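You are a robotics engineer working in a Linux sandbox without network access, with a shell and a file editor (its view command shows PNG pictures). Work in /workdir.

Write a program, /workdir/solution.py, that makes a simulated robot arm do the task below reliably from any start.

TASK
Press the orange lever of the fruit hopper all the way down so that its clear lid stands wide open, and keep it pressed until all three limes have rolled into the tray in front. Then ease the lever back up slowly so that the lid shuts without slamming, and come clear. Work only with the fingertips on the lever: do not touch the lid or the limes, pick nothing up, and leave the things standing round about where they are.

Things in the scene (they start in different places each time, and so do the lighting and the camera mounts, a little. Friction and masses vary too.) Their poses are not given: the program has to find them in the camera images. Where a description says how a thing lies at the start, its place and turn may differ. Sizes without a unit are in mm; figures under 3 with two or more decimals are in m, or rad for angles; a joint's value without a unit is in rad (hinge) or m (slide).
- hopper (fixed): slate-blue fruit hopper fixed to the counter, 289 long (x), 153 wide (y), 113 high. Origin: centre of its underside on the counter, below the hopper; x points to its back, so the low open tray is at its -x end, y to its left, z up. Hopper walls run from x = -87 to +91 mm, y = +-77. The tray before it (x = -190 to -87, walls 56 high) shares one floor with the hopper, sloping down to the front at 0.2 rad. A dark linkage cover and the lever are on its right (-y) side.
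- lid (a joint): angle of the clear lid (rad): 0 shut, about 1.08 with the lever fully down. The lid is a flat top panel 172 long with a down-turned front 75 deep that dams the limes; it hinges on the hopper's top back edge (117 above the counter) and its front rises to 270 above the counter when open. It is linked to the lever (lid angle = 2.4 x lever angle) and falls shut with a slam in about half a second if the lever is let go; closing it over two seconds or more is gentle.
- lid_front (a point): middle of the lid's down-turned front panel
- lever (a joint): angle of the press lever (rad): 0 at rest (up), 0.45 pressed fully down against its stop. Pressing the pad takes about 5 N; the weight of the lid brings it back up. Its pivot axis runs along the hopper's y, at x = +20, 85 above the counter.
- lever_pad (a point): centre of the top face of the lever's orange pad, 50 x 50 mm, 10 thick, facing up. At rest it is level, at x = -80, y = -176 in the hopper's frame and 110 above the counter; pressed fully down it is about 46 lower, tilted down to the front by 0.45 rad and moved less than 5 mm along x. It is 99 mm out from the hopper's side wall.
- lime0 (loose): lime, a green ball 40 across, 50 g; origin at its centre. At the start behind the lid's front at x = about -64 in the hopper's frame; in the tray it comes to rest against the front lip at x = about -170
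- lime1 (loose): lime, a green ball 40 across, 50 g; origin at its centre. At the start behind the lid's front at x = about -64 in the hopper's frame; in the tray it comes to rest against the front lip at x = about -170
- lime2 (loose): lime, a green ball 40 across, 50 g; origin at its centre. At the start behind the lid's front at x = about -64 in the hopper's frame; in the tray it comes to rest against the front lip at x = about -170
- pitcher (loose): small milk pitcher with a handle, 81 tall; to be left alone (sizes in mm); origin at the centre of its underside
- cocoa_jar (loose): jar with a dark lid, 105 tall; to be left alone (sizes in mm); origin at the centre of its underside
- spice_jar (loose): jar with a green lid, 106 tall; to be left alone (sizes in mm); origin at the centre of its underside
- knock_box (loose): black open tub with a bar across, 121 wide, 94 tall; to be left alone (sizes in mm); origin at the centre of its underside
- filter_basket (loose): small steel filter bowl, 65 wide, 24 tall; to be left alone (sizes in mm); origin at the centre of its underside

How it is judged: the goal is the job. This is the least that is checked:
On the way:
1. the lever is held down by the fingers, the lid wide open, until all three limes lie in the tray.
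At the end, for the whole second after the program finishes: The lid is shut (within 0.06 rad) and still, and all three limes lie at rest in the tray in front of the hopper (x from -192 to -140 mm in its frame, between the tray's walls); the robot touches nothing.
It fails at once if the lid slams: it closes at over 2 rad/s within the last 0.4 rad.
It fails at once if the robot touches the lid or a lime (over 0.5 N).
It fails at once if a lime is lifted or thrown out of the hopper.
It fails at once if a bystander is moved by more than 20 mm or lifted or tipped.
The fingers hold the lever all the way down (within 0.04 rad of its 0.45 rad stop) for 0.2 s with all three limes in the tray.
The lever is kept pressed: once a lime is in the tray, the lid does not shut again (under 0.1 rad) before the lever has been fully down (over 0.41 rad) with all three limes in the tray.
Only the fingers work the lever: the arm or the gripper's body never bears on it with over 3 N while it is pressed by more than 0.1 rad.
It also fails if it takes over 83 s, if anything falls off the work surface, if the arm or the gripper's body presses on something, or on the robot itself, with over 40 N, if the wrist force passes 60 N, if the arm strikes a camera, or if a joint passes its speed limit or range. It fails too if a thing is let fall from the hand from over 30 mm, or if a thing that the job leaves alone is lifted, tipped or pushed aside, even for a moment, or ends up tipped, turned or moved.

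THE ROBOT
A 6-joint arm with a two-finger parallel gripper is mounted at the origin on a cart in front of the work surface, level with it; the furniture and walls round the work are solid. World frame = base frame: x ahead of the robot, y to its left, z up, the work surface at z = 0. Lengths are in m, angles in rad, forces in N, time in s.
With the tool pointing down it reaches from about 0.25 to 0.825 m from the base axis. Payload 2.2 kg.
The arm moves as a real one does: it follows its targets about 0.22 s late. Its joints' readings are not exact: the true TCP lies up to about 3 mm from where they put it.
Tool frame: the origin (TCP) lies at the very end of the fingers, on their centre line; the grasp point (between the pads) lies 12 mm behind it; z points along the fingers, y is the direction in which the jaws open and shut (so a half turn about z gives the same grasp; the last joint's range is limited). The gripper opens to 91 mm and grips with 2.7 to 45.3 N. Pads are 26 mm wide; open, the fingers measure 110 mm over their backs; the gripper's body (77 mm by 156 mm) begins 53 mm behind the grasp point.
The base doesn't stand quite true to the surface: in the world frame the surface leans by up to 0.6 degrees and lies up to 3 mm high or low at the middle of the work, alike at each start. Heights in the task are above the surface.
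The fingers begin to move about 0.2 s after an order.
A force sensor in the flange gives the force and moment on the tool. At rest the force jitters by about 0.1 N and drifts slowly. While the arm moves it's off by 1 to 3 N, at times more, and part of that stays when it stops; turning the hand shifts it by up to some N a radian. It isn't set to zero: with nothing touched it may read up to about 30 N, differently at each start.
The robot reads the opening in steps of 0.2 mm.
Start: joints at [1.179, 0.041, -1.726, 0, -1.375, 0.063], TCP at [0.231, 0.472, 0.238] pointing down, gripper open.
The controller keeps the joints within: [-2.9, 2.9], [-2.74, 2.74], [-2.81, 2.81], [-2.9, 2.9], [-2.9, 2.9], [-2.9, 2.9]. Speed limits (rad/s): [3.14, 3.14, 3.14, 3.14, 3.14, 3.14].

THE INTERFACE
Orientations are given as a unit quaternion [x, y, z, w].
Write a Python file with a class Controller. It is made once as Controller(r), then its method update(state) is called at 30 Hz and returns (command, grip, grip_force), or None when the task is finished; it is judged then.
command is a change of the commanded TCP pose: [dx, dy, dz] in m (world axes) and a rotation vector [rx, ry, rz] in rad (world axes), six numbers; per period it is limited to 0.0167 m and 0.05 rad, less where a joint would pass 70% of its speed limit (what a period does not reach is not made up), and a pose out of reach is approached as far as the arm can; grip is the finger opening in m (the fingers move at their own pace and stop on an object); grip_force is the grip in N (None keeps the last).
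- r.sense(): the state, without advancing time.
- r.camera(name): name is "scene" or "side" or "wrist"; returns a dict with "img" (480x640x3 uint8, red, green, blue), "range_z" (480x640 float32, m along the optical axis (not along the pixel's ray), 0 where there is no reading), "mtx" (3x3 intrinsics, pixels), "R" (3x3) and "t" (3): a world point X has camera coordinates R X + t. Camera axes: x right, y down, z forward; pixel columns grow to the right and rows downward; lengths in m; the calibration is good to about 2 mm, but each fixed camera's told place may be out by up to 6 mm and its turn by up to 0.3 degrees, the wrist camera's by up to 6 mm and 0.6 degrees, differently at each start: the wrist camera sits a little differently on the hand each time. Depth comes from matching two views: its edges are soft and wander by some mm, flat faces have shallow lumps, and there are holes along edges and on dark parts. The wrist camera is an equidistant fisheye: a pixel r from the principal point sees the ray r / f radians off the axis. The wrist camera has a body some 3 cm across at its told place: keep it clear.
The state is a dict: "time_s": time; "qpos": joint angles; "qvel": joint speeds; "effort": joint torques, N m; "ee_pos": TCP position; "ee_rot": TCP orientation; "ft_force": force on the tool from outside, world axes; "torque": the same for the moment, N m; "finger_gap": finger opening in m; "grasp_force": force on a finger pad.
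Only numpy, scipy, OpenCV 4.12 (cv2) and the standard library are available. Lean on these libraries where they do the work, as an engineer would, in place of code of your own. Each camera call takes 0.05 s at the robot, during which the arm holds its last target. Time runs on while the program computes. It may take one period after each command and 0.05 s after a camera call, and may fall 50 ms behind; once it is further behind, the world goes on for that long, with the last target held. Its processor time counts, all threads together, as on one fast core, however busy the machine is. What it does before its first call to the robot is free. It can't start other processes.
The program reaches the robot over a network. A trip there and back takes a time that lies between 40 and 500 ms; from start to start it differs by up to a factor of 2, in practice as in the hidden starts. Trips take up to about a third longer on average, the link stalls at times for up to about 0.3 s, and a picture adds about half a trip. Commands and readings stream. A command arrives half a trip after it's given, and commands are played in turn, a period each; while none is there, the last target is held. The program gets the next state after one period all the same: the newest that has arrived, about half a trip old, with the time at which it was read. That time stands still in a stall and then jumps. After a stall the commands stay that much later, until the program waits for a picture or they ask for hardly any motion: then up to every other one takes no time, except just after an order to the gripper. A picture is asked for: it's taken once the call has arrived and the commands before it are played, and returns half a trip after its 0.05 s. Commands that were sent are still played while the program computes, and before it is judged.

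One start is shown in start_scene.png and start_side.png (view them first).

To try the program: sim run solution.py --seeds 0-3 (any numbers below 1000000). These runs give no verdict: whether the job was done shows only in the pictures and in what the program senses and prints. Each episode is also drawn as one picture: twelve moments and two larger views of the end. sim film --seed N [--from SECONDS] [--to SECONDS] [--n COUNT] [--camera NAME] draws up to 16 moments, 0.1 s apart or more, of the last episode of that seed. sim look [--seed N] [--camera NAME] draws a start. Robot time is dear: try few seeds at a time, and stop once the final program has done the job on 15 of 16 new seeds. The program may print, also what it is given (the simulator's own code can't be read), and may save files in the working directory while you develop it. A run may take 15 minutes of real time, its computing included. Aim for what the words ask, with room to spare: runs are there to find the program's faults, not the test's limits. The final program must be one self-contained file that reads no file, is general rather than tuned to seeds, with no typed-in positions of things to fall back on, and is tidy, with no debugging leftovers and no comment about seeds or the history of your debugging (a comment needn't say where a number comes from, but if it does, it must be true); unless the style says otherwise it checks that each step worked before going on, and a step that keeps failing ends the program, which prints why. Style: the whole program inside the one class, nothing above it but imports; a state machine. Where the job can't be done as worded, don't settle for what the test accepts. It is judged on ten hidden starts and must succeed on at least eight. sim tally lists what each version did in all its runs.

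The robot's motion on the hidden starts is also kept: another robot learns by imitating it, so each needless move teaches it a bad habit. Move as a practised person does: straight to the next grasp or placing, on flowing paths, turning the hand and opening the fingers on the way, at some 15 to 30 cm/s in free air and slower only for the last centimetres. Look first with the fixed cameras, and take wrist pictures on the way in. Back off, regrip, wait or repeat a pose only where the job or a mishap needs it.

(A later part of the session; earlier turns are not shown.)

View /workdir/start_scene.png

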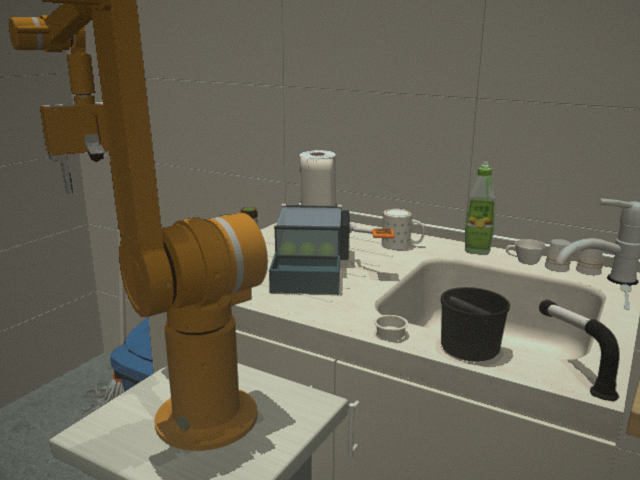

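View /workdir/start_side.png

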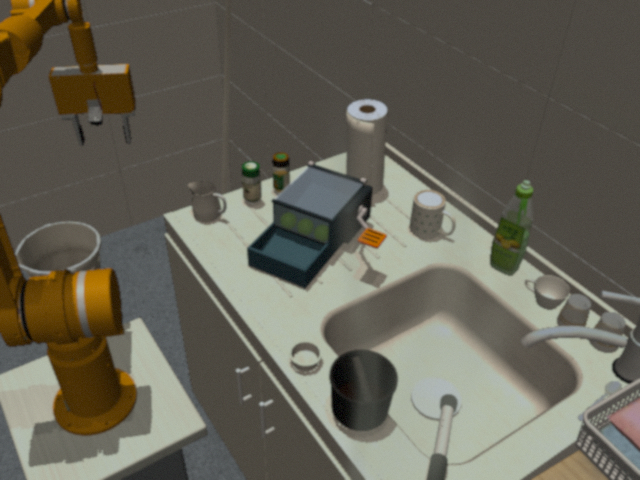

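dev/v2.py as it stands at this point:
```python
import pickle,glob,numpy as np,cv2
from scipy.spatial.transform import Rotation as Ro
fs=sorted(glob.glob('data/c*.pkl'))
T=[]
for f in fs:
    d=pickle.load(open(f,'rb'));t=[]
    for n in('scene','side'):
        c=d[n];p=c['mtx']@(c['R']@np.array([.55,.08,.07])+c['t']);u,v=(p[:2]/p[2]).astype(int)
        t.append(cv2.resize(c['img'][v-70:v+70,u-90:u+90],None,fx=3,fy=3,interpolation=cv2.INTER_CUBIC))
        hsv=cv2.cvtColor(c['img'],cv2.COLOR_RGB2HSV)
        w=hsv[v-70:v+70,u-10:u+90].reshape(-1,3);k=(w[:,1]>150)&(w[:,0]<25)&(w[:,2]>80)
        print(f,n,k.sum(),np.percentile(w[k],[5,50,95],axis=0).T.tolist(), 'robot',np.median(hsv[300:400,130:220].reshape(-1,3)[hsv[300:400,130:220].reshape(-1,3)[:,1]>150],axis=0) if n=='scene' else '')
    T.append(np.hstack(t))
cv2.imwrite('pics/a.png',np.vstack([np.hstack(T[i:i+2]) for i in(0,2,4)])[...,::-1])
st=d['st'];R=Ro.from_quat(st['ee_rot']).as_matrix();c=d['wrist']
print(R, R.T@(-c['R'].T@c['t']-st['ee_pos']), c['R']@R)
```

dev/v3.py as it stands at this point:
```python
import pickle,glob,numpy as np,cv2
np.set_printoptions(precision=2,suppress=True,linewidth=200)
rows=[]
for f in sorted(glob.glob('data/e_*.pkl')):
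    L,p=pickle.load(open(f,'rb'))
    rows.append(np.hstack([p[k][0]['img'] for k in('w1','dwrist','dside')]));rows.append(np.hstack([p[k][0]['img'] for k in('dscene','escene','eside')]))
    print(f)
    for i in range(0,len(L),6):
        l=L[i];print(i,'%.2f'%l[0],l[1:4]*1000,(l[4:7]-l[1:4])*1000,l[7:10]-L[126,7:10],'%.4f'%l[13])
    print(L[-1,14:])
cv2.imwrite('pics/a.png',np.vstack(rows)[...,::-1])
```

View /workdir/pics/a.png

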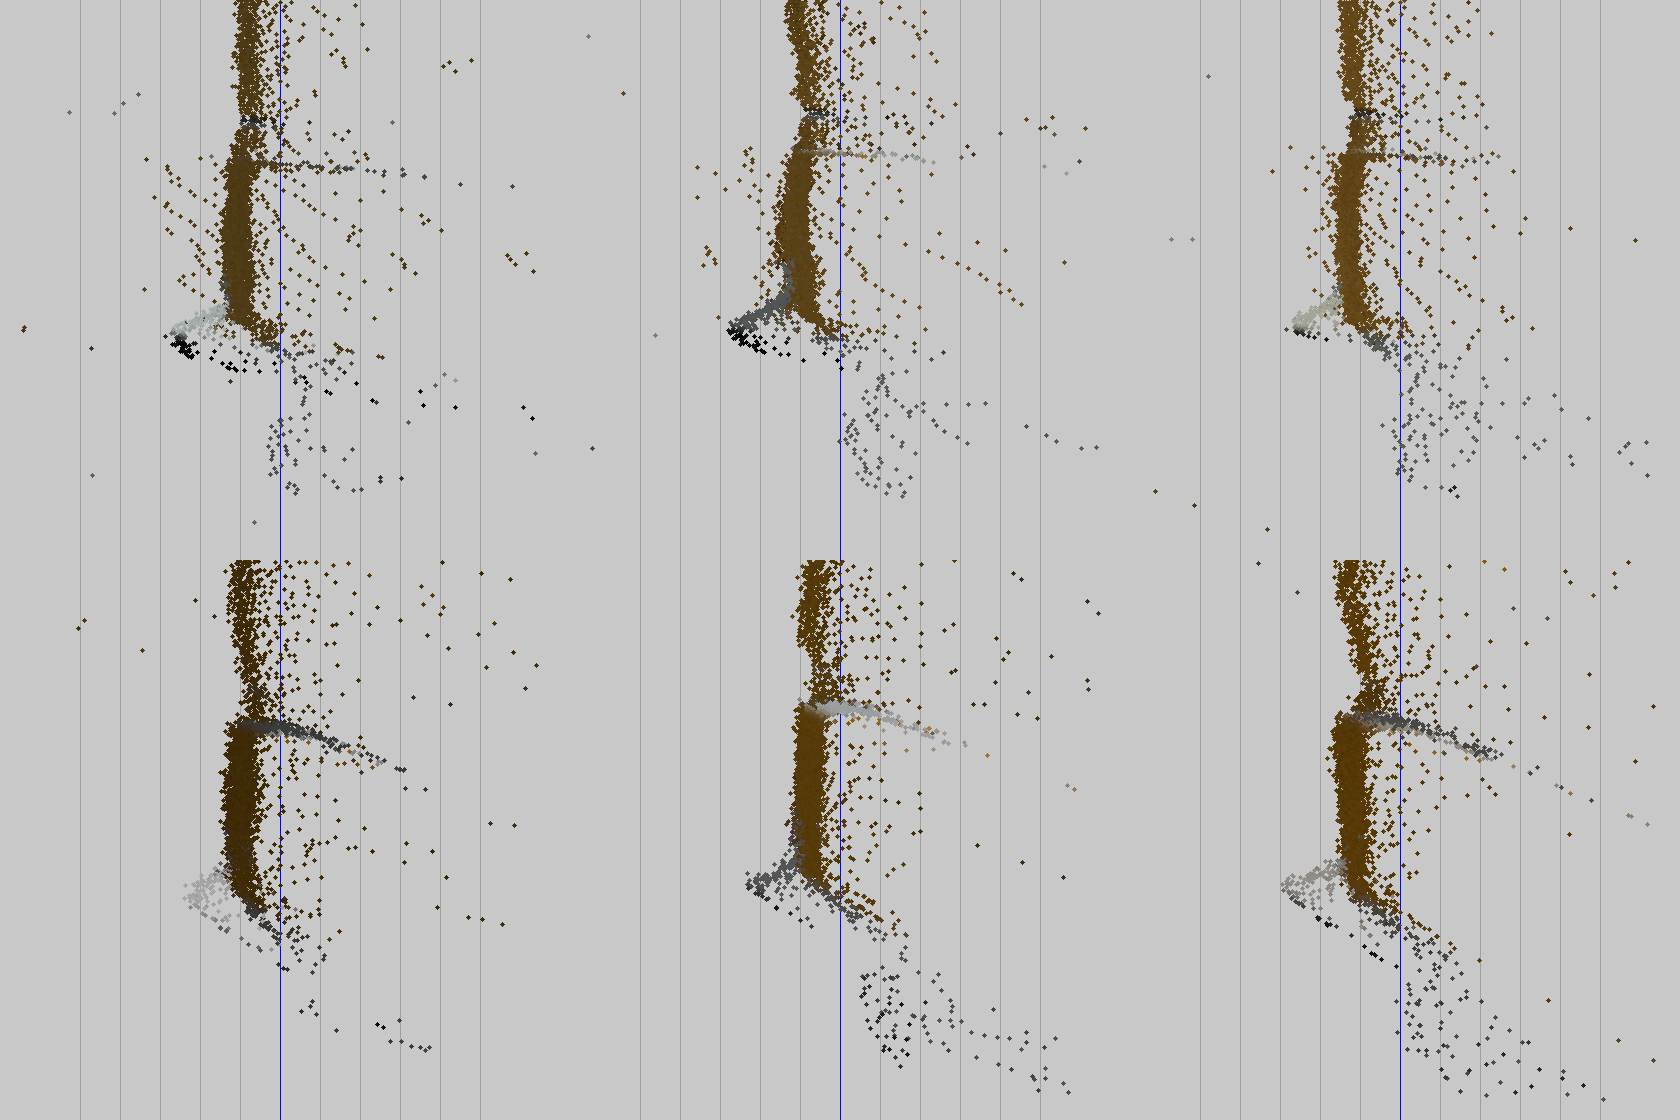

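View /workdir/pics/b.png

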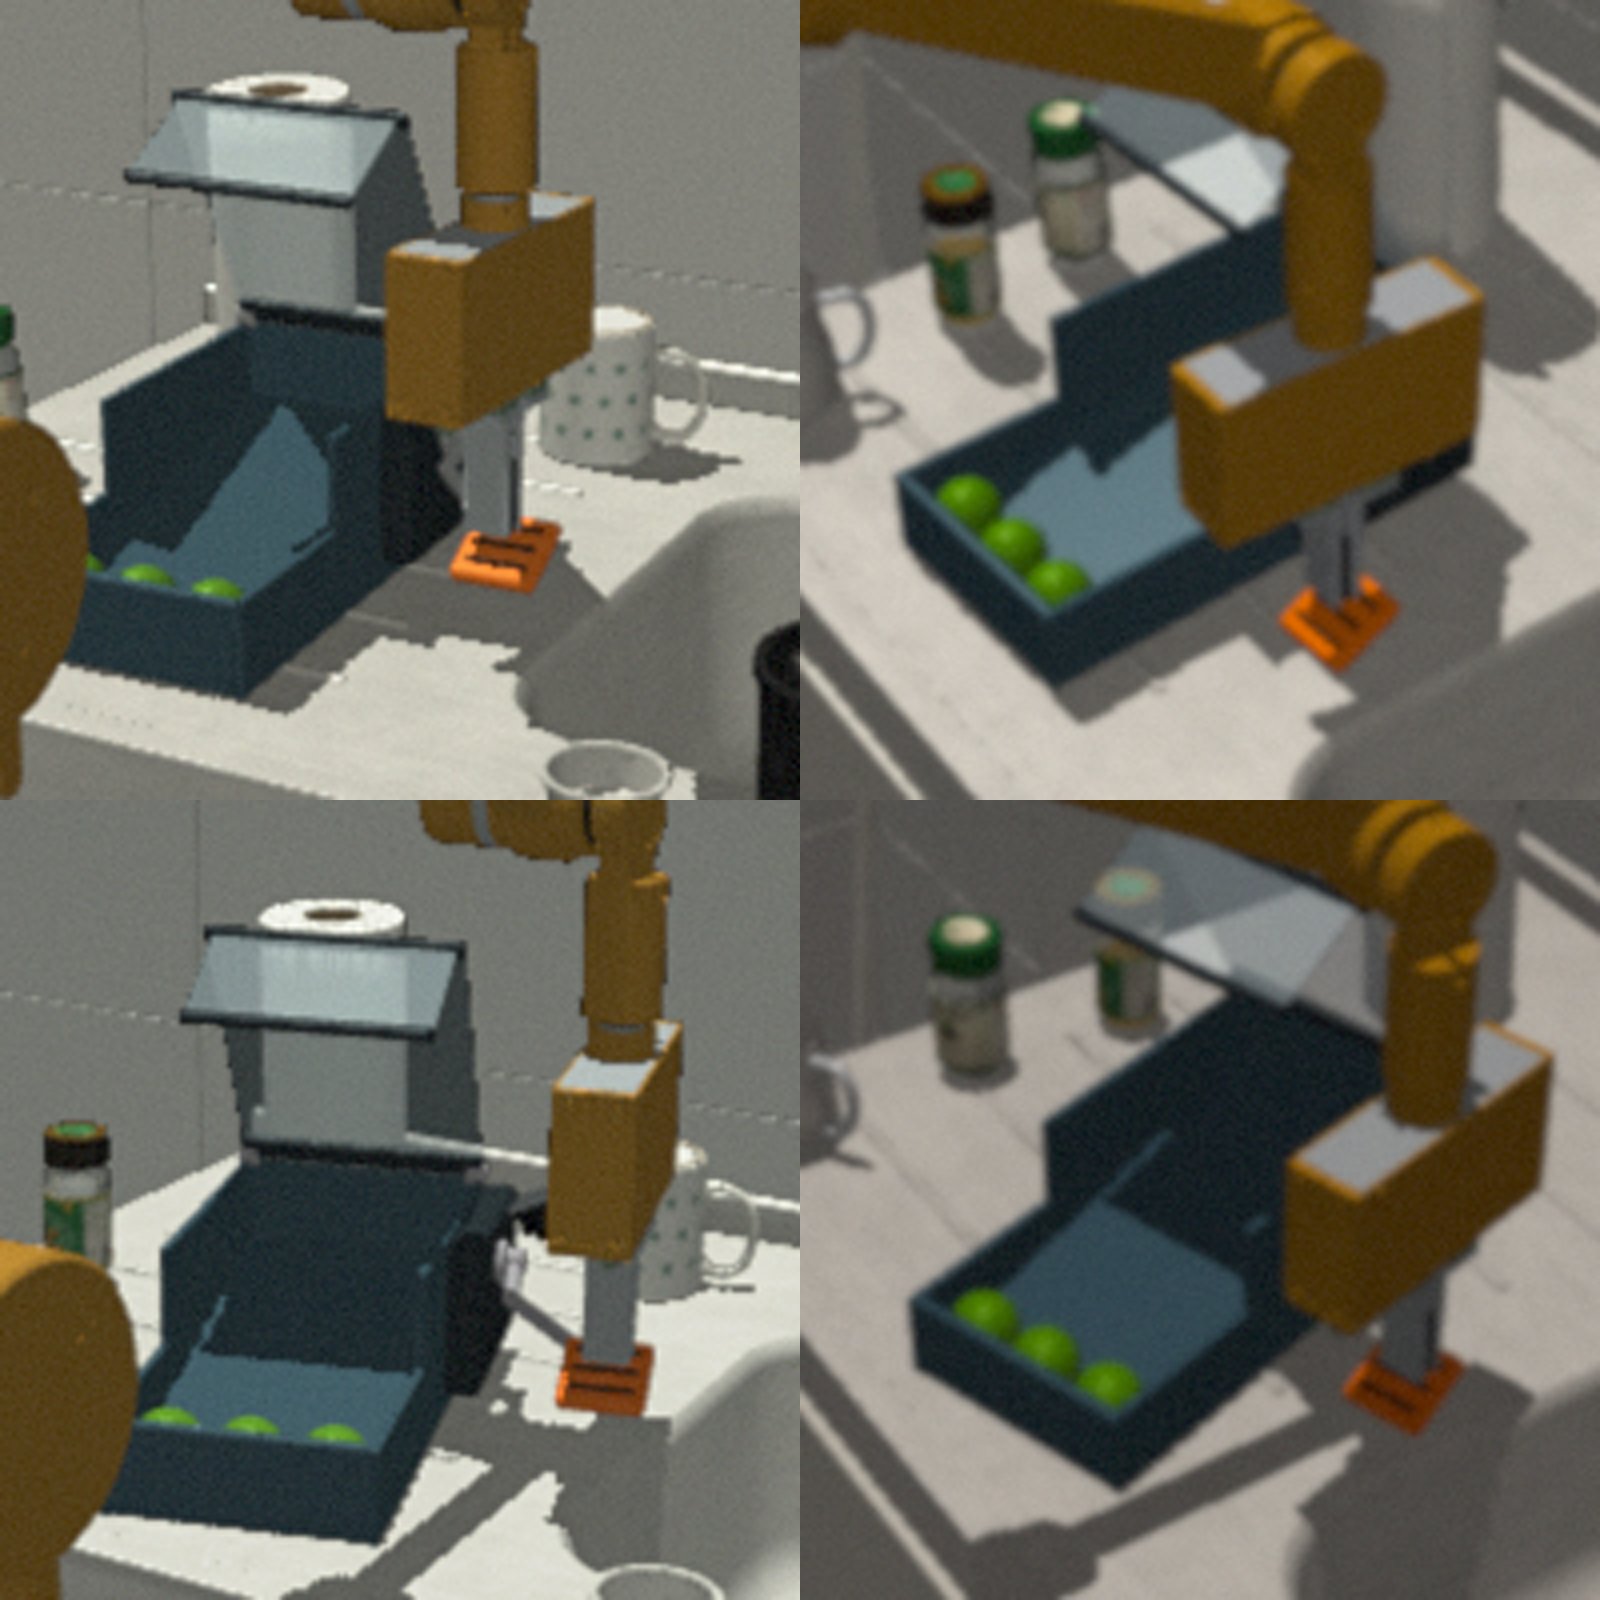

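```bash
cd /workdir; cat > solution.py <<'E'
import cv2
import numpy as np
from scipy.optimize import least_squares
from scipy.spatial.transform import Rotation


class Controller:
    """Presses the hopper's lever with closed fingertips until the limes are out.

    LOOK -> APPROACH -> PRESS -> SEAT -> HOLD -> EASE -> CLEAR -> VERIFY -> DONE

    Each state is a method that moves the commanded pose by one period and may
    name the next state. A fault with the fingers at the lever leaves through
    EASE, so that the lid is never dropped.
    """

    DT = 1 / 30

    # The hopper, in its own frame (m, rad).
    PAD = np.array([-0.080, -0.176, 0.110])
    PAD_SIDE, PAD_THICKNESS = 0.050, 0.010
    PIVOT_X, PIVOT_Z = 0.020, 0.085
    LEVER_STOP = 0.45
    FACES = np.array([  # low and high corner of each flat face
        [[-0.087, -0.077, 0.119], [0.091, 0.077, 0.119]],   # lid, top
        [[-0.087, -0.077, 0.040], [-0.087, 0.077, 0.119]],  # lid, front
        [[-0.087, -0.077, 0.000], [0.091, -0.077, 0.113]],  # hopper, right
        [[-0.087, 0.077, 0.000], [0.091, 0.077, 0.113]],    # hopper, left
        [[-0.190, -0.077, 0.000], [-0.087, -0.077, 0.056]],  # tray, right
        [[-0.190, 0.077, 0.000], [-0.087, 0.077, 0.056]],   # tray, left
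        [[-0.195, -0.077, 0.000], [-0.195, 0.077, 0.056]],  # tray, front
    ])
    LIMES, LIME_RADIUS, LIME_HEIGHT = 3, 0.020, 0.035
    LID_OPEN_HEIGHT, LID_SHUT_TOLERANCE = 0.225, 0.007

    # Colours as (low, high) in OpenCV's HSV.
    ORANGE = (3, 130, 60), (20, 255, 255)
    GREEN = (28, 110, 35), (65, 255, 255)

    # The hand. On the tilted pad it is the rear edge of the fingertips that bears.
    TIP_HALF_WIDTH = 0.010
    AIM_X = -0.004          # TCP from the pad's centre, along the hopper's x
    GRIP_FORCE = 20.0

    # Motion (m, m/s, rad/s, m/s^2). Heights are above the pad at rest.
    TRAVEL_SPEED, TURN_SPEED = 0.20, 0.90   # means over a move
    PRESS_SPEED, CREEP_SPEED, EASE_SPEED, CLEAR_SPEED = 0.030, 0.005, 0.014, 0.15
    SLOW_ACCEL, CLEAR_ACCEL = 0.05, 0.40
    ENTRY_HEIGHT, CLEAR_HEIGHT = 0.020, 0.090
    HEIGHT_DOUBT = 0.008    # how far the pad may lie off its stated height
    STOP_DOUBT = 0.012      # how far the stop may lie off its predicted depth
    SEAT_MARGIN = 0.002     # the creep begins this far above the predicted stop
    SEAT_LEAD = 0.003       # most the target runs ahead of the arm: bounds the force

    # Upward force on the tool (N).
    TOUCH_FORCE, STOP_FORCE, JAM_FORCE = 2.5, 8.0, 35.0

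    TRIES = 3
    SEAT_TIMEOUT, HOLD_TIMEOUT, SETTLE_TIME = 8.0, 12.0, 0.3

    def __init__(self, r):
        self.r = r
        self.now = None           # newest reading
        self.target = None        # commanded TCP position
        self.heading = None       # commanded heading of the tool's x axis
        self.grip = None
        self.speed = 0.0          # commanded vertical speed, unsigned
        self.origin = None        # hopper's origin in the world
        self.axes = None          # hopper's axes, as columns
        self.shut_height = None   # height of the shut lid as the side camera sees it
        self.path = []
        self.free_forces = []
        self.force_zero = 0.0
        self.pad_z = self.PAD[2]  # TCP height at which the pad is met
        self.touched = False
        self.fault = None
        self.failures = {}
        self.state, self.ticks = "LOOK", 0

    def update(self, state):
        self.now = state
        if self.target is None:
            self.target = np.array(state["ee_pos"], float)
            tool_x = Rotation.from_quat(state["ee_rot"]).apply([1, 0, 0])
            self.heading = np.arctan2(tool_x[1], tool_x[0])
            self.grip = state["finger_gap"]
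        target, heading = self.target.copy(), self.heading

        following = getattr(self, "_" + self.state.lower())()
        self.ticks += 1
        if following is not None:
            self.state, self.ticks = following, 0
        if self.state == "DONE":
            return None
        command = np.r_[self.target - target, 0.0, 0.0, self.heading - heading]
        return command, self.grip, self.GRIP_FORCE

    # ------------------------------------------------------------------ states

    def _look(self):
        """Find the hopper with the fixed cameras and plan the way to its pad."""
        if not self._locate(self.r.camera("side"), self.r.camera("scene")):
            return self._retry("LOOK", "the hopper and its orange pad were not found")
        self.fault, self.touched, self.pad_z = None, False, self.PAD[2]
        self.free_forces = []
        self.path = self._plan_approach()
        self.grip = 0.0
        return "APPROACH"

    def _approach(self):
        """Swing over to the pad, turning the hand and closing it on the way."""
        self.target, self.heading = self.path[self.ticks]
        if self.ticks + 1 < len(self.path):
            return None
        self.speed = self.PRESS_SPEED
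        if self.now["finger_gap"] > 0.005:
            return self._abort("the fingers did not close")
        return "PRESS"

    def _press(self):
        """Feel for the pad and carry it down its arc to just above the stop."""
        z = self.now["ee_pos"][2]
        if not self.touched:
            if z > self.pad_z + self.HEIGHT_DOUBT or not self.free_forces:
                self.free_forces.append(self.now["ft_force"][2])
                self.force_zero = np.median(self.free_forces[-12:])
            elif self._load() > self.TOUCH_FORCE:
                self.touched, self.pad_z = True, z
            elif z < self.pad_z - self.HEIGHT_DOUBT - 0.002:
                return self._abort("the fingers did not meet the pad")
        if self._load() > self.JAM_FORCE:
            return self._abort("the lever is blocked")
        arrived = self._glide(self._stop_z() + self.SEAT_MARGIN, self.PRESS_SPEED,
                              self.SLOW_ACCEL, self.CREEP_SPEED)
        return "SEAT" if arrived and self.touched else None

    def _seat(self):
        """Creep on until the stop pushes back."""
        z = self.now["ee_pos"][2]
        if self._on_stop():
            self.speed = 0.0
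            return "HOLD"
        if self._load() > self.JAM_FORCE:
            return self._abort("the lever is blocked")
        if z < self._stop_z() - self.STOP_DOUBT or self._elapsed() > self.SEAT_TIMEOUT:
            return self._abort("the lever's stop was not felt")
        if self.target[2] > z - self.SEAT_LEAD:
            self.target = self._on_arc(self.target[2] - self.CREEP_SPEED * self.DT)
        return None

    def _hold(self):
        """Keep the lever on its stop until the limes are seen at the tray's lip."""
        if self._elapsed() < self.SETTLE_TIME:
            return None
        if not self._on_stop():
            if self._may_retry("the lever did not stay on its stop"):
                return "SEAT"
            return self._abort("the lever did not stay on its stop")
        view = self.r.camera("side")
        limes = self._limes_in_tray(view)
        is_open = self._lid_height(view) > self.LID_OPEN_HEIGHT
        if is_open and limes >= self.LIMES:
            return "EASE"
        self.hold_since = getattr(self, "hold_since", self.now["time_s"])
        if self.now["time_s"] - self.hold_since < self.HOLD_TIMEOUT:
            return None
        if not is_open:
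            return self._abort("the lid was not seen wide open")
        return self._abort(f"only {limes} of the limes were seen in the tray")

    def _ease(self):
        """Let the lever rise slowly until the fingers have left the pad."""
        leave = self.pad_z + (0.004 if self.touched else self.HEIGHT_DOUBT)
        if self.target[2] >= leave:
            return self._clear() or "CLEAR"
        self.speed = min(self.EASE_SPEED, self.speed + self.SLOW_ACCEL * self.DT)
        self.target = self._on_arc(self.target[2] + self.speed * self.DT)
        return None

    def _clear(self):
        """Lift the hand well away from the lever."""
        if self._glide(self.pad_z + self.CLEAR_HEIGHT, self.CLEAR_SPEED, self.CLEAR_ACCEL):
            return "VERIFY"
        return None

    def _verify(self):
        """Check the outcome; begin again only while the limes are still inside."""
        view = self.r.camera("side")
        limes = self._limes_in_tray(view)
        if self.fault is not None:
            if limes == 0:
                return self._retry("LOOK", self.fault)
            print(f"Stopped: {self.fault}.")
            return "DONE"
        if not abs(self._lid_height(view) - self.shut_height) < self.LID_SHUT_TOLERANCE:
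            return self._retry("VERIFY", "the lid was not seen shut")
        if limes < self.LIMES:
            return self._retry("VERIFY", f"only {limes} of the limes were seen in the tray")
        print("Done: three limes lie in the tray, the lid is shut and the hand is clear.")
        return "DONE"

    # ------------------------------------------------------------------ faults

    def _may_retry(self, step):
        self.failures[step] = self.failures.get(step, 0) + 1
        return self.failures[step] < self.TRIES

    def _retry(self, state, reason):
        if self._may_retry(state):
            print(f"Trying again: {reason}.")
            return state
        print(f"Stopped: {reason}.")
        return "DONE"

    def _abort(self, reason):
        self.fault, self.speed = reason, 0.0
        return "EASE"

    # ------------------------------------------------------------------ motion

    def _elapsed(self):
        return self.ticks * self.DT

    def _load(self):
        return self.now["ft_force"][2] - self.force_zero

    def _on_stop(self):
        deep = self.now["ee_pos"][2] < self._stop_z() + self.STOP_DOUBT
        return deep and self._load() > self.STOP_FORCE

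    def _arc(self):
        """Radius of the contact point about the pivot and its elevation at rest."""
        reach = self.PIVOT_X - (self.PAD[0] + self.AIM_X + self.TIP_HALF_WIDTH)
        rise = self.PAD[2] - self.PIVOT_Z
        return np.hypot(reach, rise), np.arctan2(rise, reach)

    def _stop_z(self):
        radius, rest = self._arc()
        return self.pad_z - radius * (np.sin(rest) - np.sin(rest - self.LEVER_STOP))

    def _on_arc(self, z):
        """TCP position at height z that keeps the fingertips on one spot of the pad."""
        radius, rest = self._arc()
        depth = np.clip(self.pad_z - z, 0.0, self.pad_z - self._stop_z())
        elevation = np.arcsin(np.sin(rest) - depth / radius)
        x = self.AIM_X - radius * (np.cos(elevation) - np.cos(rest))
        return np.r_[self._to_world(self.PAD + [x, 0.0, 0.0])[:2], z]

    def _glide(self, goal_z, top_speed, accel, end_speed=0.0):
        """One period along the lever's arc towards goal_z; True on arrival."""
        gap = goal_z - self.target[2]
        self.speed = min(top_speed, self.speed + accel * self.DT,
                         np.sqrt(end_speed ** 2 + 2 * accel * abs(gap)))
        step = self.speed * self.DT
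        self.target = self._on_arc(self.target[2] + np.clip(gap, -step, step))
        return abs(gap) <= step

    def _plan_approach(self):
        """Poses, a period apart, on a curve that ends descending at pressing speed."""
        start, end = self.target, self._on_arc(self.pad_z + self.ENTRY_HEIGHT)
        corner = np.r_[end[:2], start[2]]
        u = np.linspace(0, 1, 400)[:, None]
        curve = (1 - u) ** 2 * start + 2 * u * (1 - u) * corner + u ** 2 * end
        along = np.r_[0, np.cumsum(np.linalg.norm(np.diff(curve, axis=0), axis=1))]

        # The hand's narrow side faces the lid and the wrist camera faces away from it.
        # The turn is taken the way round that keeps the last joint within its range.
        wanted = np.arctan2(-self.axes[1, 1], -self.axes[0, 1])
        swing = np.arctan2(end[1], end[0]) - np.arctan2(start[1], start[0])
        unturned = self.now["qpos"][5] + swing
        last_joint = (unturned - (wanted - self.heading) + np.pi) % (2 * np.pi) - np.pi
        turn = unturned - last_joint

        duration = max(along[-1] / self.TRAVEL_SPEED, abs(turn) / self.TURN_SPEED, 1.0)
        t = np.linspace(0, 1, int(np.ceil(duration / self.DT)) + 1)[1:]
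        blend = t * t * (3 - 2 * t)
        distance = along[-1] * blend + self.PRESS_SPEED * duration * t * t * (t - 1)
        points = np.column_stack([np.interp(distance, along, axis) for axis in curve.T])
        return list(zip(points, self.heading + turn * blend))

    # -------------------------------------------------------------- perception

    def _to_world(self, local):
        return local @ self.axes.T + self.origin

    def _to_hopper(self, world):
        return (world - self.origin) @ self.axes

    @staticmethod
    def _rays(view, pixels):
        """Camera centre, and the pixels' rays scaled to unit depth, in the world."""
        homogeneous = np.column_stack([pixels, np.ones(len(pixels))])
        return -view["R"].T @ view["t"], homogeneous @ np.linalg.inv(view["mtx"]).T @ view["R"]

    def _on_level(self, view, pixels, z):
        """Where the pixels' rays meet the horizontal plane at height z."""
        centre, rays = self._rays(view, pixels)
        return centre + rays * (z - centre[2]) / rays[:, 2:]

    def _cloud(self, view, mask=None):
        """World points of the masked pixels, or of every other row and column."""
        if mask is None:
            mask = np.zeros(view["range_z"].shape, bool)
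            mask[::2, ::2] = True
        rows, columns = np.nonzero(mask & (view["range_z"] > 0))
        centre, rays = self._rays(view, np.column_stack([columns, rows]))
        return centre + rays * view["range_z"][rows, columns, None]

    @staticmethod
    def _colour_mask(view, colour):
        return cv2.inRange(cv2.cvtColor(view["img"], cv2.COLOR_RGB2HSV), *colour)

    def _pad_candidates(self, view):
        """Centres of the orange patches that have the pad's height and size."""
        mask = cv2.morphologyEx(self._colour_mask(view, self.ORANGE), cv2.MORPH_CLOSE,
                                np.ones((3, 3), np.uint8))
        level = self.PAD[2] - self.PAD_THICKNESS / 2
        found = []
        for contour in cv2.findContours(mask, cv2.RETR_EXTERNAL, cv2.CHAIN_APPROX_SIMPLE)[0]:
            hull = cv2.convexHull(contour)
            if not 60 < cv2.contourArea(hull) < 3000:
                continue
            outline = self._on_level(view, hull[:, 0], level)[:, :2]
            moments = cv2.moments((1000 * outline).astype(np.float32))
            if not 0.7 < moments["m00"] / (1000 * self.PAD_SIDE) ** 2 < 2.0:
                continue
            points = self._cloud(view, cv2.fillConvexPoly(np.zeros_like(mask), hull, 1) > 0)
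            if len(points) and abs(np.percentile(points[:, 2], 75) - level) > 0.03:
                continue
            centre = np.array([moments["m10"], moments["m01"]]) / moments["m00"] / 1000
            if 0.25 < np.linalg.norm(centre) < 0.825:
                found.append(np.r_[centre, level])
        return found

    def _face_distance(self, points, pose):
        """Distance of points from a hopper whose pose is (pad x, pad y, yaw)."""
        turn = Rotation.from_euler("z", pose[2]).as_matrix()
        local = ((points - [pose[0], pose[1], self.PAD[2]]) @ turn + self.PAD)[:, None]
        outside = local - np.clip(local, self.FACES[:, 0], self.FACES[:, 1])
        return np.sqrt((outside ** 2).sum(axis=2).min(axis=1))

    def _sight(self, view):
        """Pad centre and hopper yaw from one camera, or None.

        An orange patch counts as the pad only if the hopper's shape stands beside it.
        """
        cloud = self._cloud(view)
        cloud = cloud[(cloud[:, 2] > 0.025) & (cloud[:, 2] < 0.135)]
        best, best_support = None, 0.4
        for pad in self._pad_candidates(view):
            near = cloud[np.linalg.norm(cloud[:, :2] - pad[:2], axis=1) < 0.31]
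            if len(near) < 300:
                continue
            near = near[::len(near) // 300]
            yaw = min(np.arange(-np.pi, np.pi, 0.15), key=lambda a: np.minimum(
                self._face_distance(near[::3], (pad[0], pad[1], a)), 0.02).sum())
            fit = least_squares(lambda pose: self._face_distance(near, pose), [*pad[:2], yaw],
                                loss="cauchy", f_scale=0.004, max_nfev=12)
            support = np.mean(fit.fun < 0.008)
            if support > best_support and np.linalg.norm(fit.x[:2] - pad[:2]) < 0.03:
                best, best_support = (pad, fit.x[2]), support
        return best

    def _locate(self, side, scene):
        """Set the hopper's pose from whichever fixed cameras show it; True if found."""
        sightings = [(view, self._sight(view)) for view in (side, scene)]
        sightings = [(view, *seen) for view, seen in sightings if seen is not None]
        if not sightings or np.linalg.norm(sightings[0][1] - sightings[-1][1]) > 0.06:
            return False

        # The point at the pad's height that lies closest to the lines of sight.
        normal, pull = np.zeros((2, 2)), np.zeros(2)
        for view, pad, _ in sightings:
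            line = pad + view["R"].T @ view["t"]
            across = (np.eye(3) - np.outer(line, line) / (line @ line))[:2, :2]
            normal, pull = normal + across, pull + across @ pad[:2]
        centre = np.r_[np.linalg.solve(normal, pull), self.PAD[2]]

        yaw = np.angle(sum(np.exp(1j * yaw) for _, _, yaw in sightings))
        self.axes = Rotation.from_euler("z", yaw).as_matrix()
        self.origin = centre - self.axes @ self.PAD
        self.shut_height = self._lid_height(side)
        return True

    def _lid_height(self, view):
        """Height of what is seen over the front of the hopper; NaN if nothing is."""
        x, y, z = self._to_hopper(self._cloud(view)).T
        over = (x > -0.075) & (x < 0.0) & (np.abs(y) < 0.055) & (z > 0.10) & (z < 0.29)
        return np.median(z[over]) if over.sum() >= 15 else np.nan

    def _limes_in_tray(self, view):
        """Count the lime-sized green discs at the front of the tray."""
        rows, columns = np.nonzero(self._colour_mask(view, self.GREEN))
        pixels = np.column_stack([columns, rows])
        x, y, _ = self._to_hopper(self._on_level(view, pixels, self.LIME_HEIGHT)).T
        inside = (x > -0.215) & (x < -0.115) & (np.abs(y) < 0.105)
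        pixels, x = pixels[inside], x[inside]

        lip = self._to_world(np.array([-0.170, 0.0, self.LIME_HEIGHT]))
        radius = view["mtx"][0, 0] * self.LIME_RADIUS / (view["R"] @ lip + view["t"])[2]
        apart = cdist(pixels, pixels)
        left, count = np.ones(len(pixels), bool), 0
        while left.any():
            cover = (apart[:, left] < radius).sum(axis=1)
            centre = np.argmax(cover)
            if cover[centre] < 0.25 * np.pi * radius ** 2:
                break
            count += int(x[centre] < -0.140)
            left &= apart[centre] > 1.15 * radius
        return count
E
sed -i 's/^from scipy.spatial.transform/from scipy.spatial.distance import cdist\nfrom scipy.spatial.transform/' solution.py
cat > dev/t.py <<'E'
import sys,glob,pickle,time,numpy as np,cv2
sys.path.insert(0,'.')
from solution import Controller
np.set_printoptions(precision=4,suppress=True,linewidth=200)
def overlay(c,v):
    im=v['img'];pr=lambda p:(lambda q:q[...,:2]/q[...,2:])((c._to_world(p)@v['R'].T+v['t'])@v['mtx'].T)
    u0=(pr(np.array([-.05,-.05,.07]))-[100,75]).astype(int)
    im=cv2.resize(im[u0[1]:u0[1]+150,u0[0]:u0[0]+200],None,fx=2.5,fy=2.5,interpolation=cv2.INTER_CUBIC)
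    F=list(c.FACES)+[np.array([c.PAD-[.025,.025,0],c.PAD+[.025,.025,0]])]
    for lo,hi in F:
        a,b=[i for i in range(3) if hi[i]>lo[i]];P=np.array([lo,lo,hi,hi]);P[1,a]=hi[a];P[3,a]=lo[a]
        cv2.polylines(im,[((pr(P)-u0+.5)*2.5).astype(np.int32)],True,(255,255,0))
    return im
if __name__=='__main__':
  T=[]
  for f in sorted(glob.glob('data/c*.pkl')):
    d=pickle.load(open(f,'rb'));c=Controller(None);t=time.process_time();ok=c._locate(d['side'],d['scene']);t=time.process_time()-t
    print(f,ok,c._to_world(c.PAD),[(len(c._pad_candidates(d[n])),c._sight(d[n])) for n in('side','scene')],c.shut_height,c._limes_in_tray(d['side']),t)
    T.append(np.hstack([overlay(c,d[n]) for n in('scene','side')]))
  cv2.imwrite('pics/a.png',np.vstack([np.hstack(T[i:i+2]) for i in(0,2,4)])[...,::-1])
  for f in sorted(glob.glob('data/e_*.pkl')):
    L,p=pickle.load(open(f,'rb'));c=Controller(None);c._locate(p['side'][0],p['scene'][0])
    print(c._to_world(c.PAD),p['est'],[(k,c._lid_height(p[k][0]),c._limes_in_tray(p[k][0])) for k in('side','dside','eside')])
    print([c._sight(p[k][0]) for k in('eside','escene')])
    f0=L[126,9]
    print(np.c_[L[184:195,6]*1000,L[184:195,9]-f0].T)
E
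python3 dev/t.py
```

View /workdir/pics/a.png

```text
data/c0_881.pkl True [ 0.5536 -0.0372  0.11  ] [(1, (array([ 0.5534, -0.0398,  0.105 ]), np.float64(0.25463775751571627))), (1, (array([ 0.5541, -0.035 ,  0.105 ]), np.float64(0.26839019565798206)))] 0.11612537818302204 0 0.3979165949999999
data/c1_882.pkl True [ 0.5301 -0.0091  0.11  ] [(1, (array([ 0.5312, -0.0081,  0.105 ]), np.float64(-0.0345463590516684))), (1, (array([ 0.5248, -0.0118,  0.105 ]), np.float64(0.023796326998655113)))] 0.12420346356830489 0 0.3086073199999997
data/c2_880.pkl True [ 0.5759 -0.0218  0.11  ] [(1, (array([ 0.5753, -0.0243,  0.105 ]), np.float64(0.44125499023781))), (1, (array([ 0.5787, -0.0189,  0.105 ]), np.float64(0.48356290418737724)))] 0.1189510912326911 0 0.3812074599999997
data/c3_878.pkl True [0.51   0.0021 0.11  ] [(1, (array([0.5082, 0.0046, 0.105 ]), np.float64(-0.08152127609190062))), (1, (array([0.5194, 0.0036, 0.105 ]), np.float64(-0.034037657918617285)))] 0.11526173391719599 0 0.337084269
data/c4_914.pkl True [0.5891 0.0051 0.11  ] [(1, (array([0.5885, 0.0021, 0.105 ]), np.float64(-0.03504941280430741))), (1, (array([0.5914, 0.0081, 0.105 ]), np.float64(0.02389561283101781)))] 0.12349798057044678 0 0.32876067299999967
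data/c5_917.pkl True [ 0.5985 -0.0052  0.11  ] [(1, (array([ 0.5984, -0.0025,  0.105 ]), np.float64(0.0864705775028029))), (1, (array([ 0.5999, -0.0067,  0.105 ]), np.float64(0.09696090656608561)))] 0.12927175545521025 0 0.3910214500000002
[ 0.53   -0.0091  0.11  ] (array([ 0.5278, -0.0101]), np.float64(-0.03959564466665071)) [('side', np.float64(0.12361574665411706), 0), ('dside', np.float64(0.2560402275165403), 2), ('eside', np.float64(0.12522164904912086), 2)]
[(array([ 0.5311, -0.008 ,  0.105 ]), np.float64(-0.02953868452709231)), (array([ 0.5245, -0.0116,  0.105 ]), np.float64(0.029572474406332604))]
[[110.5728 109.8256 109.0932 108.7946 108.481  108.1569 107.6162 106.9858 106.2791 105.5419 104.78  ]
 [ -0.23     0.109    0.8938   6.393    5.9932   8.0298   7.4473   7.0558   7.2381   8.0385   8.2   ]]
[ 0.5534 -0.0372  0.11  ] (array([ 0.5536, -0.0375]), np.float64(0.24372638020819556)) [('side', np.float64(0.117976647247381), 0), ('dside', np.float64(0.2546926328810358), 3), ('eside', np.float64(0.11632835407554154), 3)]
[(array([ 0.5524, -0.0398,  0.105 ]), np.float64(0.2640157602070041)), (array([ 0.5515, -0.0358,  0.105 ]), np.float64(0.2724092264058586))]
[[110.9341 110.3686 109.6326 108.8969 108.5156 108.4174 108.4174 108.2054 107.7301 107.1064 106.3742]
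 [  0.3402   0.3823   0.1862   0.5169   6.5376   5.3421   5.3421   4.8764   6.6674   6.4073   6.6771]]
```

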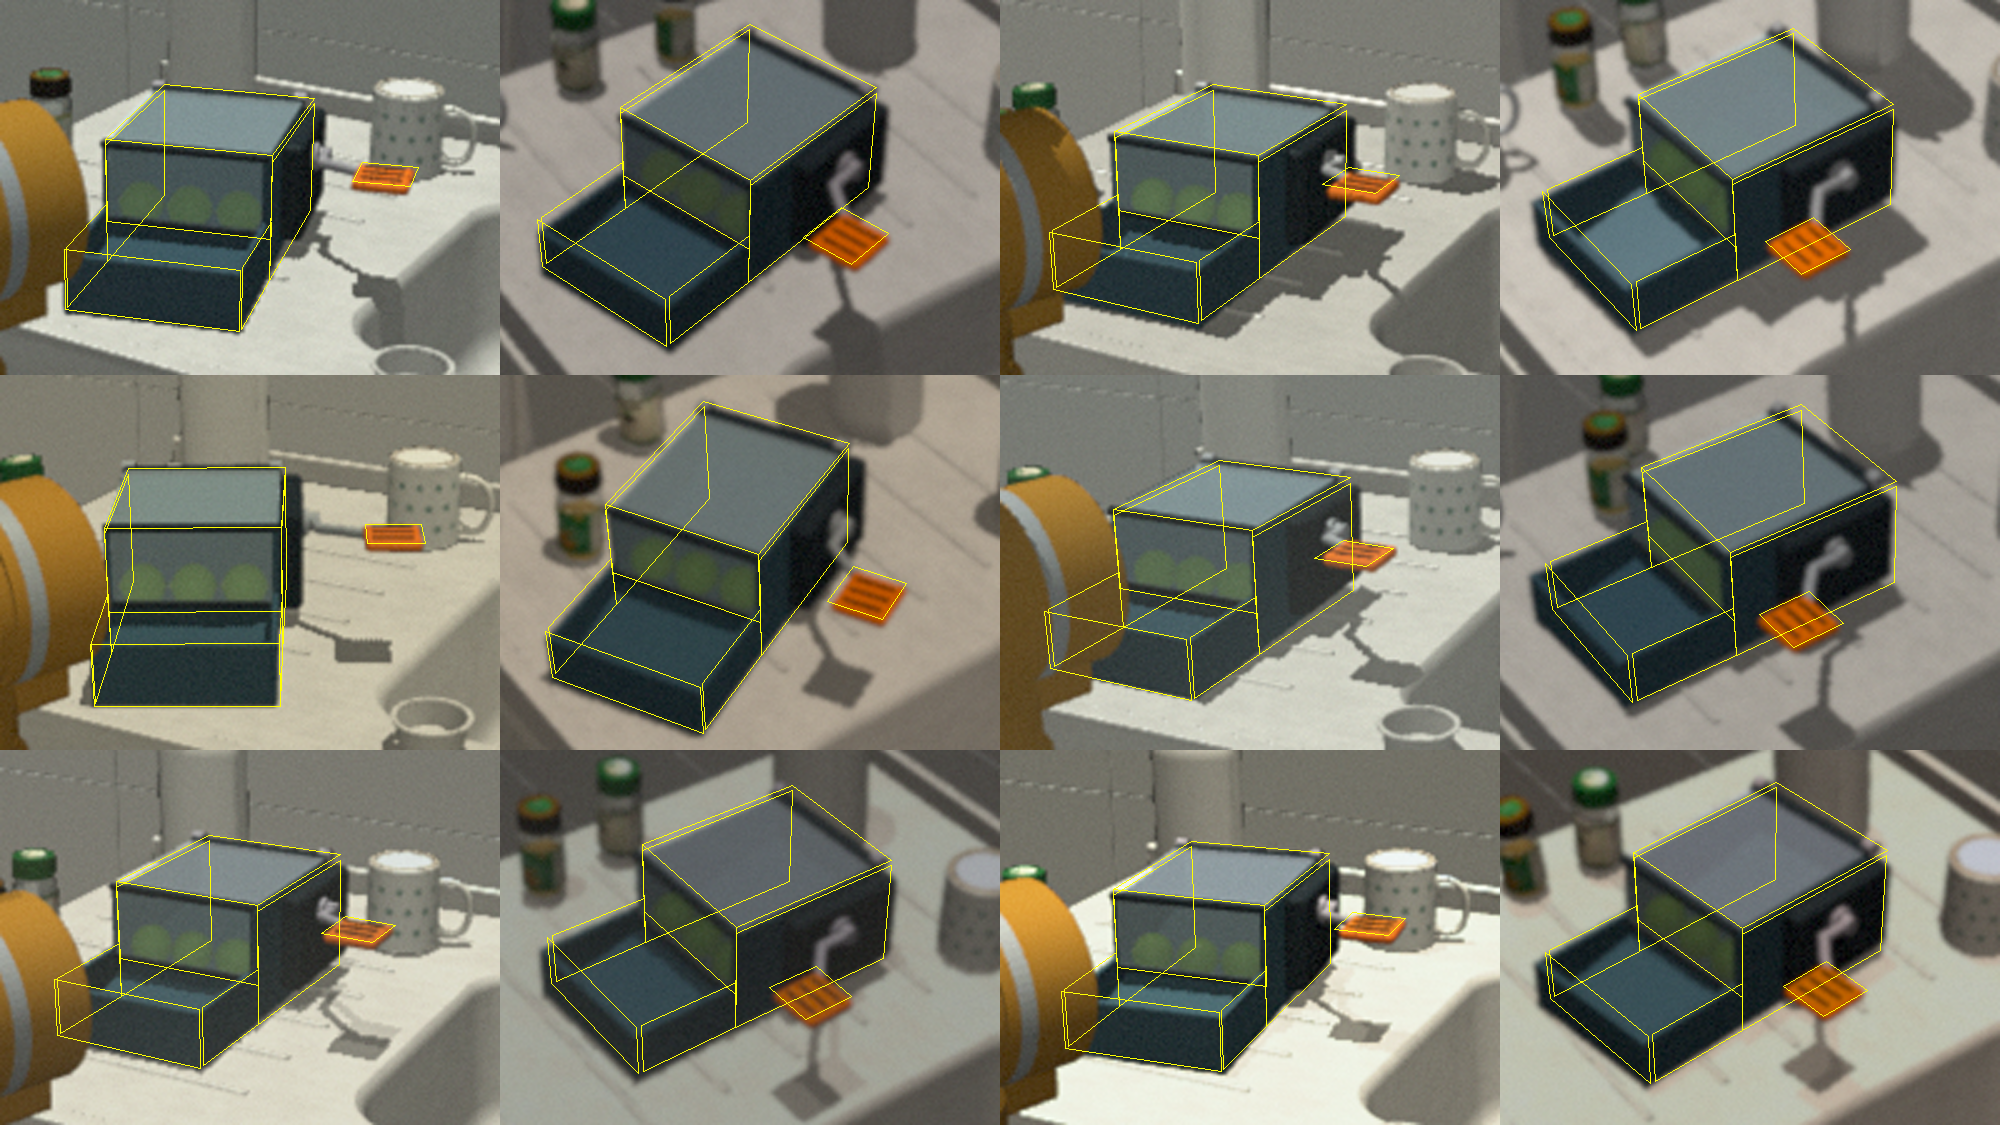

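```bash
cd /workdir; python3 - <<'E'
s=open('solution.py').read()
s=s.replace("from scipy.spatial.distance import cdist\n","")
i=s.index("    def _limes_in_tray")
s=s[:i]+'''    def _limes_in_tray(self, view):
        """Count the lime-sized green discs at the front of the tray."""
        lip = self._to_world(np.array([-0.170, 0.0, self.LIME_HEIGHT]))
        radius = view["mtx"][0, 0] * self.LIME_RADIUS / (view["R"] @ lip + view["t"])[2]
        green = cv2.morphologyEx(self._colour_mask(view, self.GREEN), cv2.MORPH_CLOSE,
                                 np.ones((3, 3), np.uint8))
        thickness = cv2.distanceTransform(green, cv2.DIST_L2, cv2.DIST_MASK_PRECISE)
        count = 0
        while True:
            _, peak, _, centre = cv2.minMaxLoc(thickness)
            if peak < 0.4 * radius:
                return count
            cv2.circle(thickness, centre, int(round(1.2 * radius)), 0, -1)
            x, y, _ = self._to_hopper(self._on_level(view, [centre], self.LIME_HEIGHT))[0]
            count += int(-0.205 < x < -0.135 and abs(y) < 0.090)
'''
s=s.replace('''        self.hold_since = getattr(self, "hold_since", self.now["time_s"])
        if self.now["time_s"] - self.hold_since < self.HOLD_TIMEOUT:''','''        if self._elapsed() < self.HOLD_TIMEOUT:''')
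s=s.replace('''        self.state, self.ticks = "LOOK", 0''','''        self.state, self.entered = "LOOK", 0.0''')
s=s.replace('''        self.ticks += 1
        if following is not None:
            self.state, self.ticks = following, 0''','''        if following is not None:
            self.state, self.entered = following, state["time_s"]''')
s=s.replace('''        self.target, self.heading = self.path[self.ticks]
        if self.ticks + 1 < len(self.path):''','''        self.target, self.heading = self.path.pop(0)
        if self.path:''')
s=s.replace("return self.ticks * self.DT",'return self.now["time_s"] - self.entered')
s=s.replace('''            elif self._load() > self.TOUCH_FORCE:''','''            elif np.linalg.norm(self.now["ee_pos"][:2] - self.target[:2]) > 0.012:
                return self._abort("the hand did not arrive over the pad")
            elif self._load() > self.TOUCH_FORCE:''')
open('solution.py','w').write(s)
E
cat > dev/mk.sh <<'E'
cat solution.py > dev/logged.py
cat >> dev/logged.py <<'F'

import pickle,os
Base=Controller
class Controller(Base):
    def __init__(s,r):
        s.pics=[];s.log=[];s.names=[];s.real=r
        class R:
            def camera(_,n):
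                v=r.camera(n);s.pics.append((s.state,n,v));return v
        super().__init__(R())
    def update(s,st):
        old=s.state
        out=super().update(st)
        s.log.append(np.r_[st['time_s'],s.target,st['ee_pos'],st['ft_force'],s._load(),s.heading]);s.names.append(old)
        if s.state!=old: print('%s->%s t=%.2f z=%.1f cmd=%.1f F=%.1f padz=%.1f stop=%.1f'%(old,s.state,st['time_s'],st['ee_pos'][2]*1e3,s.target[2]*1e3,s._load(),s.pad_z*1e3,s._stop_z()*1e3))
        if out is None:
            s.pics.append(('END','wrist',s.real.camera('wrist')))
            print('pad',s._to_world(s.PAD).round(4),'yaw %.2f'%np.arctan2(s.axes[1,0],s.axes[0,0]),'q6 %.2f'%st['qpos'][5],os.getpid())
            pickle.dump((np.array(s.log),s.names,s.pics),open('/workdir/data/r_%d.pkl'%os.getpid(),'wb'))
        return out
F
E
sh dev/mk.sh; python3 dev/t.py | grep dside; sim run dev/logged.py --seeds 10-13
```

```text
[ 0.53   -0.0091  0.11  ] (array([ 0.5278, -0.0101]), np.float64(-0.03959564466665071)) [('side', np.float64(0.12361574665411706), 0), ('dside', np.float64(0.2560402275165403), 3), ('eside', np.float64(0.12522164904912086), 3)]
[ 0.5534 -0.0372  0.11  ] (array([ 0.5536, -0.0375]), np.float64(0.24372638020819556)) [('side', np.float64(0.117976647247381), 0), ('dside', np.float64(0.2546926328810358), 3), ('eside', np.float64(0.11632835407554154), 3)]
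seed 10: ran (29.29 s)
  peaks (forces smoothed over 0.04 s; joint_speed as a share of its limit): {'wrist_N': 16.46, 'joint_speed': 0.2}
  printed:
    LOOK->APPROACH t=0.00 z=237.6 cmd=237.6 F=8.5 padz=110.0 stop=66.6
    APPROACH->PRESS t=4.58 z=192.5 cmd=130.0 F=8.3 padz=110.0 stop=66.6
    PRESS->SEAT t=6.88 z=90.3 cmd=66.9 F=5.3 padz=108.3 stop=64.9
    SEAT->HOLD t=8.63 z=66.8 cmd=63.7 F=8.4 padz=108.3 stop=64.9
    HOLD->EASE t=20.91 z=66.5 cmd=63.7 F=13.9 padz=108.3 stop=64.9
    EASE->CLEAR t=25.24 z=101.3 cmd=113.3 F=4.2 padz=108.3 stop=64.9
    CLEAR->VERIFY t=26.08 z=113.5 cmd=198.3 F=-0.4 padz=108.3 stop=64.9
    Stopped: only 2 of the limes were seen in the tray.
    VERIFY->DONE t=26.12 z=114.6 cmd=198.3 F=-0.9 padz=108.3 stop=64.9
    pad [ 0.6014 -0.0243  0.11  ] yaw 0.01 q6 1.58 1200
seed 11: ran (18.2 s)
  peaks (forces smoothed over 0.04 s; joint_speed as a share of its limit): {'wrist_N': 18.63, 'joint_speed': 0.21}
  printed:
    LOOK->APPROACH t=0.00 z=237.6 cmd=237.6 F=-5.1 padz=110.0 stop=66.6
    APPROACH->PRESS t=4.71 z=203.6 cmd=130.0 F=-5.0 padz=110.0 stop=66.6
    PRESS->SEAT t=6.97 z=94.3 cmd=66.9 F=5.8 padz=108.2 stop=64.9
    SEAT->HOLD t=9.28 z=66.0 cmd=62.9 F=8.0 padz=108.2 stop=64.9
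    HOLD->EASE t=9.60 z=65.8 cmd=62.9 F=13.2 padz=108.2 stop=64.9
    EASE->CLEAR t=14.08 z=101.1 cmd=113.4 F=5.0 padz=108.2 stop=64.9
    CLEAR->VERIFY t=14.93 z=114.3 cmd=198.2 F=-0.1 padz=108.2 stop=64.9
    Done: three limes lie in the tray, the lid is shut and the hand is clear.
    VERIFY->DONE t=14.97 z=115.7 cmd=198.2 F=-0.3 padz=108.2 stop=64.9
    pad [ 0.5077 -0.1044  0.11  ] yaw -0.04 q6 1.47 1204
seed 12: ran (16.42 s)
  peaks (forces smoothed over 0.04 s; joint_speed as a share of its limit): {'wrist_N': 15.47, 'joint_speed': 0.22}
  printed:
    LOOK->APPROACH t=0.00 z=237.6 cmd=237.6 F=-2.8 padz=110.0 stop=66.6
    APPROACH->PRESS t=3.88 z=185.8 cmd=130.0 F=-3.5 padz=110.0 stop=66.6
    PRESS->SEAT t=6.14 z=82.0 cmd=67.4 F=4.6 padz=108.8 stop=65.4
    SEAT->HOLD t=8.38 z=64.3 cmd=61.3 F=8.3 padz=108.8 stop=65.4
    HOLD->EASE t=8.68 z=64.1 cmd=61.3 F=13.2 padz=108.8 stop=65.4
    EASE->CLEAR t=13.07 z=106.7 cmd=114.1 F=4.0 padz=108.8 stop=65.4
    CLEAR->VERIFY t=13.93 z=137.6 cmd=198.8 F=0.6 padz=108.8 stop=65.4
    Done: three limes lie in the tray, the lid is shut and the hand is clear.
    VERIFY->DONE t=13.96 z=142.0 cmd=198.8 F=-0.5 padz=108.8 stop=65.4
    pad [ 0.512  -0.0055  0.11  ] yaw 0.04 q6 1.59 1205
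seed 13: ran (19.13 s)
  peaks (forces smoothed over 0.04 s; joint_speed as a share of its limit): {'wrist_N': 14.94, 'joint_speed': 0.19}
  printed:
    LOOK->APPROACH t=0.00 z=237.6 cmd=237.6 F=5.4 padz=110.0 stop=66.6
    APPROACH->PRESS t=4.70 z=198.4 cmd=130.0 F=5.3 padz=110.0 stop=66.6
    PRESS->SEAT t=7.02 z=89.0 cmd=67.2 F=5.3 padz=108.6 stop=65.2
    SEAT->HOLD t=9.64 z=65.2 cmd=62.1 F=8.5 padz=108.6 stop=65.2
    HOLD->EASE t=9.94 z=65.1 cmd=62.1 F=10.0 padz=108.6 stop=65.2
    EASE->CLEAR t=14.78 z=101.3 cmd=114.0 F=4.5 padz=108.6 stop=65.2
    CLEAR->VERIFY t=15.57 z=112.4 cmd=198.6 F=-0.9 padz=108.6 stop=65.2
    Done: three limes lie in the tray, the lid is shut and the hand is clear.
    VERIFY->DONE t=15.57 z=112.4 cmd=198.6 F=-0.9 padz=108.6 stop=65.2
    pad [ 0.6085 -0.0287  0.11  ] yaw 0.10 q6 1.47 1207
seed 10 drawn, picture: /workdir/pics/film_12_10.png
seed 11 drawn, picture: /workdir/pics/film_12_11.png
seed 12 drawn, picture: /workdir/pics/film_12_12.png
seed 13 drawn, picture: /workdir/pics/film_12_13.png
4 run
```

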